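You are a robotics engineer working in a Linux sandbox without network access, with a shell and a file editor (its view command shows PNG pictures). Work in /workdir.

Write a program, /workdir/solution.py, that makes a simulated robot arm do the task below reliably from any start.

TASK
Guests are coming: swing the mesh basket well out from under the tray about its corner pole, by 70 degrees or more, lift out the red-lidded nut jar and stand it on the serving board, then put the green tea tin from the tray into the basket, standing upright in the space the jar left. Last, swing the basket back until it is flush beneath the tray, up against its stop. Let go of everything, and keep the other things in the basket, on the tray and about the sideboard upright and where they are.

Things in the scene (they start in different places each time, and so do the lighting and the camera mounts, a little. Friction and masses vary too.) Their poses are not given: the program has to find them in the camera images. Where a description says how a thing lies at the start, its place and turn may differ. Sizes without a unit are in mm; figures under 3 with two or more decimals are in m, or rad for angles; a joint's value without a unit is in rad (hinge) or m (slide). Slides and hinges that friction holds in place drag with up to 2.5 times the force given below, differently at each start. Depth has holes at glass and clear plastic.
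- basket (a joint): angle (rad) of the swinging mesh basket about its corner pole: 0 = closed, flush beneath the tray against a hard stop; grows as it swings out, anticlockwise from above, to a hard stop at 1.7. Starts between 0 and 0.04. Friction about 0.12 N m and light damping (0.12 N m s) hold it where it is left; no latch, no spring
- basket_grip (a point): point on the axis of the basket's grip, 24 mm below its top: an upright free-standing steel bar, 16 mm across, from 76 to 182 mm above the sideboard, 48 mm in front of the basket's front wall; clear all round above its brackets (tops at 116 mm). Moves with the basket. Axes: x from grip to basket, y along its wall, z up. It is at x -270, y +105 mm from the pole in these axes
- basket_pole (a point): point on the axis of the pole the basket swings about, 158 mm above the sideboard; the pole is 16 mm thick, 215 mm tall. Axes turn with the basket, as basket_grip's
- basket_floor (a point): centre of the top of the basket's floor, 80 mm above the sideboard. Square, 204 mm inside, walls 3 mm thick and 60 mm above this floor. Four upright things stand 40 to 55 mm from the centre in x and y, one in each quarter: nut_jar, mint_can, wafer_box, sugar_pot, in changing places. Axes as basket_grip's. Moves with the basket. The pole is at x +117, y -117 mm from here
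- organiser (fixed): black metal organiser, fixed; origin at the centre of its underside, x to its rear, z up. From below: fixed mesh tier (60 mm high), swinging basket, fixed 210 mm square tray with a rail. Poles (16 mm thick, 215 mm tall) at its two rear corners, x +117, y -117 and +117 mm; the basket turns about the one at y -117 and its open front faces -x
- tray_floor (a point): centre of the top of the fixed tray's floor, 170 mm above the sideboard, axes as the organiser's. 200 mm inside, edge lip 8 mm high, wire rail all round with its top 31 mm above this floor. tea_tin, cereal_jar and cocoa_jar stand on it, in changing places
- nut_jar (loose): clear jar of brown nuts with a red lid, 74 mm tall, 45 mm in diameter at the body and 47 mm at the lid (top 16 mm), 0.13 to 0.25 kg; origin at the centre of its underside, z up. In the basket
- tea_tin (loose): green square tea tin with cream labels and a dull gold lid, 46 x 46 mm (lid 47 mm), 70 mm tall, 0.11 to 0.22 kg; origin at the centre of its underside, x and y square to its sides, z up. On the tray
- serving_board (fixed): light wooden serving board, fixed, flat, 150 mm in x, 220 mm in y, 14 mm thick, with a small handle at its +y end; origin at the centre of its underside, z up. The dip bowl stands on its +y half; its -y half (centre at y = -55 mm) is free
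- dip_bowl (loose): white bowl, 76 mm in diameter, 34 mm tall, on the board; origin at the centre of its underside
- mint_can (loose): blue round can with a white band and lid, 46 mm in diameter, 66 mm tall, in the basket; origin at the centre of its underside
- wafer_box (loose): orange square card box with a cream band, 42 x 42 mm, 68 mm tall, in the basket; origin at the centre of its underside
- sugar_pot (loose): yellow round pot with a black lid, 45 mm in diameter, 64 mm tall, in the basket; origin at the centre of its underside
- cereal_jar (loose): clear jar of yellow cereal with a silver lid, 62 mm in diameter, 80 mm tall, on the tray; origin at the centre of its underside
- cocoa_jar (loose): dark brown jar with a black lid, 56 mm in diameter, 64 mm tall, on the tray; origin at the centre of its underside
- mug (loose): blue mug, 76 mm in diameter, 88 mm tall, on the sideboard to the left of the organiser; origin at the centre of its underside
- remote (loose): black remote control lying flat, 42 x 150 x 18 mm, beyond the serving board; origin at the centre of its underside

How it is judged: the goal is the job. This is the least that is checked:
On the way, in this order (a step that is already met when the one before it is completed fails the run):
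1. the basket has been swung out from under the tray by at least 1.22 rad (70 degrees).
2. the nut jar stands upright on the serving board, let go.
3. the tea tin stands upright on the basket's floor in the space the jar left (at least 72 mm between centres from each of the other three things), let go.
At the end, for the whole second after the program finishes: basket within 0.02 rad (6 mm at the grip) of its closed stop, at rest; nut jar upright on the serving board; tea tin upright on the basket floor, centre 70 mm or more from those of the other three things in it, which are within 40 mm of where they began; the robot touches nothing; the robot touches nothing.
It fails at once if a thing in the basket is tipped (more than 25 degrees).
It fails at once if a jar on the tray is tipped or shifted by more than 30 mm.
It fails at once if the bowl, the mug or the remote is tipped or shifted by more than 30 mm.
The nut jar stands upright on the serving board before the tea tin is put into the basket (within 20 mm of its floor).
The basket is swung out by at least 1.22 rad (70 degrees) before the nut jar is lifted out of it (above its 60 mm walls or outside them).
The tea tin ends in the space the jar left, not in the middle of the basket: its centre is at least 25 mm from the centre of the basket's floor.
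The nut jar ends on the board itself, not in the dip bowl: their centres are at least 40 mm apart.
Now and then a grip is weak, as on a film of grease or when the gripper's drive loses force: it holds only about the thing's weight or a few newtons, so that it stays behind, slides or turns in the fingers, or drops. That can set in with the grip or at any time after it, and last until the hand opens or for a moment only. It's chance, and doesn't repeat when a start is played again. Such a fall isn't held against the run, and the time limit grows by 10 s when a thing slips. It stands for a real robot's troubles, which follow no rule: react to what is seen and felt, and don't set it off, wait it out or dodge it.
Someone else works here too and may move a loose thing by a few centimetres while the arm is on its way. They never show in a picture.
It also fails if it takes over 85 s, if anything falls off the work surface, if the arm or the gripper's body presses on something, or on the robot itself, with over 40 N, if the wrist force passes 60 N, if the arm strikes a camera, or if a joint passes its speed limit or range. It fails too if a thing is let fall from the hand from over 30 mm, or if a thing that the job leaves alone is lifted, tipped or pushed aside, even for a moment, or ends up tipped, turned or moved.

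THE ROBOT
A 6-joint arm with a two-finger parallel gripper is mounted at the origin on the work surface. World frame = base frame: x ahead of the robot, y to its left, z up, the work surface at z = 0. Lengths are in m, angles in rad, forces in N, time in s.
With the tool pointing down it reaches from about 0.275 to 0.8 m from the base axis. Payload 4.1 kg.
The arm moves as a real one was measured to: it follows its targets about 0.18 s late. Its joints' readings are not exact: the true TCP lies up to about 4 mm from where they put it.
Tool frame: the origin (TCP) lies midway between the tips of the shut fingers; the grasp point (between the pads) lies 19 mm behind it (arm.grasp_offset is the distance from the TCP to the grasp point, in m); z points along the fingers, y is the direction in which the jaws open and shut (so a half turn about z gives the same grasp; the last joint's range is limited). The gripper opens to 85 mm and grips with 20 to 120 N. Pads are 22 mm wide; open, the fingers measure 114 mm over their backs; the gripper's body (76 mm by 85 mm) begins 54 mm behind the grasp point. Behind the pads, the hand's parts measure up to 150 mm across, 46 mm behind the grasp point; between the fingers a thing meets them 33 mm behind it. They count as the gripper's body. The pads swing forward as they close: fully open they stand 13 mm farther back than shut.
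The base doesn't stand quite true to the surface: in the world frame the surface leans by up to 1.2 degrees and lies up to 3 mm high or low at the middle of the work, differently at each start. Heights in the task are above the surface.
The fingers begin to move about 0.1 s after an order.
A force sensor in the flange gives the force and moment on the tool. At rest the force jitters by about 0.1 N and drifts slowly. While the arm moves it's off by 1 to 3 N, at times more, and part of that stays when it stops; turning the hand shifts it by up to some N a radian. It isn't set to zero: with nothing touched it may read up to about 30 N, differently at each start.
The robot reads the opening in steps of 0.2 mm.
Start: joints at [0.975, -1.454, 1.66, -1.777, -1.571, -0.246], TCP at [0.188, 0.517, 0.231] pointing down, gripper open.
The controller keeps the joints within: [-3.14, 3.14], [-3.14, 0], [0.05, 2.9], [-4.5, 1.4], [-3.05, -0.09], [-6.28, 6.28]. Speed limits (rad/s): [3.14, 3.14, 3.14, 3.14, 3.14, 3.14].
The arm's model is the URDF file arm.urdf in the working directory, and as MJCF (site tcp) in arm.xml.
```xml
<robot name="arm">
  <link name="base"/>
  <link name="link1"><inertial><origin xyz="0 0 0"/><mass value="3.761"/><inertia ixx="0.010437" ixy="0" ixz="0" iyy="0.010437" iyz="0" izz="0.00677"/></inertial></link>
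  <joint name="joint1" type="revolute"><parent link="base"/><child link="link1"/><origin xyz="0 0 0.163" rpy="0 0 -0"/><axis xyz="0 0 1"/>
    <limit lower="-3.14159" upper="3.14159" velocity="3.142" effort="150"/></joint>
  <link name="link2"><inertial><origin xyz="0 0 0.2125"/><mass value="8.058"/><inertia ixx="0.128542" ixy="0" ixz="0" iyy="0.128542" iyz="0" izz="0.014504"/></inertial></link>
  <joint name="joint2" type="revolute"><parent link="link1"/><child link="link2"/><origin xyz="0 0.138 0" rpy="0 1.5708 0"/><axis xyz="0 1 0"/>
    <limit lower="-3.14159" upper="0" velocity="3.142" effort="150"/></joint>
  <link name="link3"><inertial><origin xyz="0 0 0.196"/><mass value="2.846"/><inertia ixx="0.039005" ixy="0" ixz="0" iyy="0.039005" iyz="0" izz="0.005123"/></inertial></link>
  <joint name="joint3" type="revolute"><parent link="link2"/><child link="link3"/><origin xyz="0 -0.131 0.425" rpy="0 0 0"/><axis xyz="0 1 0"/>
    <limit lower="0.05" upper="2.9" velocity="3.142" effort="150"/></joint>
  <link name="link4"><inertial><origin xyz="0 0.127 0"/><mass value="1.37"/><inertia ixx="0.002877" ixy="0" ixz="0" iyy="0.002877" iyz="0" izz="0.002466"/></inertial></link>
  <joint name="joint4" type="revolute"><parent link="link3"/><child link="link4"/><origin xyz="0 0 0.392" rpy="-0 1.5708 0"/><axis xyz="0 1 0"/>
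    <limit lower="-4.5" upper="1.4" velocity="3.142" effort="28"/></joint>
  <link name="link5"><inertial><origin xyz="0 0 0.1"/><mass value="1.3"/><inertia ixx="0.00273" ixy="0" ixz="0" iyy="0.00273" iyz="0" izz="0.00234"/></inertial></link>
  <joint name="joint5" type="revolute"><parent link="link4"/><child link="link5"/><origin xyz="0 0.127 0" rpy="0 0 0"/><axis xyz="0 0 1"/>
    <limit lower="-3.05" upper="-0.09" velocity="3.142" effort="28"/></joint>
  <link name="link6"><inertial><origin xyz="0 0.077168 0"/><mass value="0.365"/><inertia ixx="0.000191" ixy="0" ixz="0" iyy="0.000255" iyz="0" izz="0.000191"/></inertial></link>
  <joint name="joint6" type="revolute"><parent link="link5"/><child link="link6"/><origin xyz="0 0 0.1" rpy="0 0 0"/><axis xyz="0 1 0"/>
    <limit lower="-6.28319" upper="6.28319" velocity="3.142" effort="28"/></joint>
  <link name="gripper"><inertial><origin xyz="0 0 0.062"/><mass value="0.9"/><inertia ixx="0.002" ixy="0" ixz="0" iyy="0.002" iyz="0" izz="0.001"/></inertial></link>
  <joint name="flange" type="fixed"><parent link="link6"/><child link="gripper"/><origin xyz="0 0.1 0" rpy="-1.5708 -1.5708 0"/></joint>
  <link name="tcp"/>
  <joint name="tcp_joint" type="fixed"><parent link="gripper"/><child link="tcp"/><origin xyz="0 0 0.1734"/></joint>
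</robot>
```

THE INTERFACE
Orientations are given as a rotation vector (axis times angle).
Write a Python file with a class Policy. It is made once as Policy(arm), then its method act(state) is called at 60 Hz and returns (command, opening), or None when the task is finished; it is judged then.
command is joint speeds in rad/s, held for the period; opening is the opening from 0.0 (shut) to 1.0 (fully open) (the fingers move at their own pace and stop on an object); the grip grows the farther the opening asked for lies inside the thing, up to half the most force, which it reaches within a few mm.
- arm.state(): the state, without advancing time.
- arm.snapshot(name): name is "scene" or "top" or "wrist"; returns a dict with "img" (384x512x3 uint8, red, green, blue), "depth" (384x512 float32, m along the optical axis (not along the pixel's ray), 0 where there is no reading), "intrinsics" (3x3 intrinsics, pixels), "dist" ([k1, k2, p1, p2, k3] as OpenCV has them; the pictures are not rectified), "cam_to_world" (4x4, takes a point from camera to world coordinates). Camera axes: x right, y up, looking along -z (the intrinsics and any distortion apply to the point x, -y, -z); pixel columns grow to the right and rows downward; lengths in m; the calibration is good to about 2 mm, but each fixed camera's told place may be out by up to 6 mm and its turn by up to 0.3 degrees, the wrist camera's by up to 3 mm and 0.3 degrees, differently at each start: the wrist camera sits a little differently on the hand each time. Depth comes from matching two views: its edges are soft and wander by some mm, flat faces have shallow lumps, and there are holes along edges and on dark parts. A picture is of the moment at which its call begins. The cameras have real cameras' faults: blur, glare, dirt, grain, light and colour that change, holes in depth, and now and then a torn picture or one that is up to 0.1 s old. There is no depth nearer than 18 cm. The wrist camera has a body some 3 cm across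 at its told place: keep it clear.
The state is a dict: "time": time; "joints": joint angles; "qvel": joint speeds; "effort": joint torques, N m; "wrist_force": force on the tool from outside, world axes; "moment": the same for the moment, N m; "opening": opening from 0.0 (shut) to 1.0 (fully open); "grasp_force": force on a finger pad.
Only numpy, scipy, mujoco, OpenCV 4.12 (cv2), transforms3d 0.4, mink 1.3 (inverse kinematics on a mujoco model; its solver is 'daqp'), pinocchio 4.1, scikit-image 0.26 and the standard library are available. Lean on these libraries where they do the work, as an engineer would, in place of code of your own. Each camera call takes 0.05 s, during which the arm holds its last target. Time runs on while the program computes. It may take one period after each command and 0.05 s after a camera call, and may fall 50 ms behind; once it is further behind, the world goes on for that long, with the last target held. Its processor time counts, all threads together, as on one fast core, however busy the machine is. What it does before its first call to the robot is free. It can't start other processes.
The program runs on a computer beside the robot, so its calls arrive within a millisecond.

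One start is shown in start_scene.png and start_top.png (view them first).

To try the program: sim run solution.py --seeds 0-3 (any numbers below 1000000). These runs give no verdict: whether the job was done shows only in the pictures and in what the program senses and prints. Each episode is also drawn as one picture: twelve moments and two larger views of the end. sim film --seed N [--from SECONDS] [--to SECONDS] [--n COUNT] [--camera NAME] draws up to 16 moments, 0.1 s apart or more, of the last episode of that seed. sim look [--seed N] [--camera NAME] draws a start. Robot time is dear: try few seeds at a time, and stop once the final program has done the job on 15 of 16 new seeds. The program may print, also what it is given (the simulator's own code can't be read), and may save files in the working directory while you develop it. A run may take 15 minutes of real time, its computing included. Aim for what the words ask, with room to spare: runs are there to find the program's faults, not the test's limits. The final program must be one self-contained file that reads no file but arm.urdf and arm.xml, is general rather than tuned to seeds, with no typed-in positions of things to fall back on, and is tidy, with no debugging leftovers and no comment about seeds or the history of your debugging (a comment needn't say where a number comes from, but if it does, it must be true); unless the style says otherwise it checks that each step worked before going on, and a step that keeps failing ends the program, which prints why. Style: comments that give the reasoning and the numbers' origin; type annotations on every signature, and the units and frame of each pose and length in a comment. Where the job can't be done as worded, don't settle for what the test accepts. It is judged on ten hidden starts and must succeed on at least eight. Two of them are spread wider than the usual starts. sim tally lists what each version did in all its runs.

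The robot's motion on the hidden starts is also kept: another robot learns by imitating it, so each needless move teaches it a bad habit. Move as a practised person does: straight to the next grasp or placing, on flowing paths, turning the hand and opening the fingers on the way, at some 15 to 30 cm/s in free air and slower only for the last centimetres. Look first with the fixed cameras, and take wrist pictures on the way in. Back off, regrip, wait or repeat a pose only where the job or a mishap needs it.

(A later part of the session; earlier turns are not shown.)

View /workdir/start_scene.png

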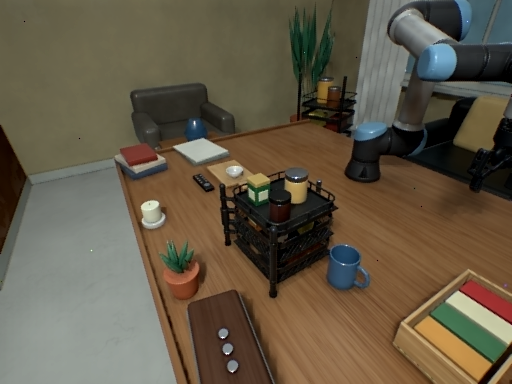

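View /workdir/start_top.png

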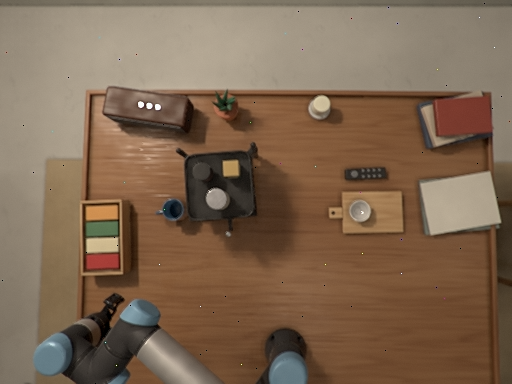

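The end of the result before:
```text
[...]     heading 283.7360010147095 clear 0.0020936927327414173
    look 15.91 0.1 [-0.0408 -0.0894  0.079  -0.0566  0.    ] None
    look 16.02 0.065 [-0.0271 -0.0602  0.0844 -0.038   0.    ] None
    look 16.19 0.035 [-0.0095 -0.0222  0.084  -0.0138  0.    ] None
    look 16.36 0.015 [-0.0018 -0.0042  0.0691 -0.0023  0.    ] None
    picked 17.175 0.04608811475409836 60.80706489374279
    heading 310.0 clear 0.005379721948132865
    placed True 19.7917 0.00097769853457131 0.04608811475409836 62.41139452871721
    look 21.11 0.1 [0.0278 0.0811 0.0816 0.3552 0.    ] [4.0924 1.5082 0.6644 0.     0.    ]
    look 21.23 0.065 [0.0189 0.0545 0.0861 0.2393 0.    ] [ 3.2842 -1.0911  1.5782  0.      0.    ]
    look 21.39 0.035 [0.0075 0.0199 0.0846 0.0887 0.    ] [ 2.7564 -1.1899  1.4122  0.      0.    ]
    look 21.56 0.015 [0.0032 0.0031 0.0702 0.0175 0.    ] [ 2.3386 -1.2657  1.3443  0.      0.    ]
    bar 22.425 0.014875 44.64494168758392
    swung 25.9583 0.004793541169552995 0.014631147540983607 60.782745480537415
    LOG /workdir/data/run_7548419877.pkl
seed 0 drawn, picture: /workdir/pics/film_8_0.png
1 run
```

View /workdir/pics/film_8_0.png

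```bash
cd /workdir; cat > dev/show.py <<'E'
import sys,pickle
from p import *
from common import jet
L,S=pickle.load(open(sys.argv[1],'rb'))
sel=[s for s in S if s[0]=='wrist']
if len(sys.argv)>2: sel=[sel[i] for i in eval(sys.argv[2])]
ims=[];ds=[];rays=None
for n,st,T,x in sel:
    if rays is None: rays=pixel_rays(x)
    v=make_view(x,rays,T)
    im=x['img'][...,::-1].copy();cv2.putText(im,'%.2f'%st['time'],(5,25),0,.8,(0,255,0),2)
    ims.append(im);ds.append(jet(np.nan_to_num(v.height),0,.26,x['depth']>0))
def grid(a,n=5):
    a=[cv2.resize(i,(400,300),interpolation=cv2.INTER_AREA) for i in a]
    while len(a)%n:a.append(a[0]*0)
    return np.vstack([np.hstack(a[i:i+n]) for i in range(0,len(a),n)])
cv2.imwrite('pics/a.png',grid(ims));cv2.imwrite('pics/b.png',grid(ds))
E
cat > dev/plot.py <<'E'
import sys,pickle
from p import *
L,S=pickle.load(open(sys.argv[1],'rb'))
m=mujoco.MjModel.from_xml_path('arm.xml');d=mujoco.MjData(m)
t=np.array([l[0]['time'] for l in L]);P=[]
for l in L:
    d.qpos[:]=l[0]['joints'];mujoco.mj_kinematics(m,d);P.append((np.linalg.inv(L[-1][3])@np.r_[d.site_xpos[0],1])[:3])
P=np.array(P);F=np.array([l[0]['wrist_force'] for l in L]);F-=F[0]
V=np.linalg.norm(np.gradient(P,t,axis=0),axis=1)
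t0,t1=(float(sys.argv[2]),float(sys.argv[3])) if len(sys.argv)>2 else (0,t[-1])
W=1800
def panel(Y,lo,hi,name,H=240):
    im=np.full((H,W,3),255,np.uint8)
    for k in np.arange(np.ceil(t0),t1,1 if t1-t0>6 else .25):
        x=int((k-t0)/(t1-t0)*W);cv2.line(im,(x,0),(x,H),(220,)*3);cv2.putText(im,'%g'%k,(x,H-3),0,.4,(0,0,0))
    for y in np.linspace(lo,hi,7):
        yy=int(H-(y-lo)/(hi-lo)*H);cv2.line(im,(0,yy),(W,yy),(220,)*3);cv2.putText(im,'%.3g'%y,(0,yy+10),0,.4,(0,0,0))
    for y,c in zip(np.atleast_2d(Y.T),[(0,0,255),(0,160,0),(255,0,0)]):
        cv2.polylines(im,[np.c_[(t-t0)/(t1-t0)*W,H-(y-lo)/(hi-lo)*H].astype(np.int32)],0,c)
    cv2.putText(im,name,(60,15),0,.6,(0,0,0));return im
cv2.imwrite('pics/c.png',np.vstack([panel(F,-30,30,'F',400),panel(np.c_[V,P[:,2]],0,.36,'speed,z'),panel(np.array([[l[0]['opening']*85,l[0]['grasp_force'],l[1][1]*85] for l in L]),0,90,'gap, grasp force')]))
E
python dev/show.py data/run_7548419877.pkl; python dev/plot.py data/run_7548419877.pkl
```

View /workdir/pics/a.png

View /workdir/pics/b.png

View /workdir/pics/c.png

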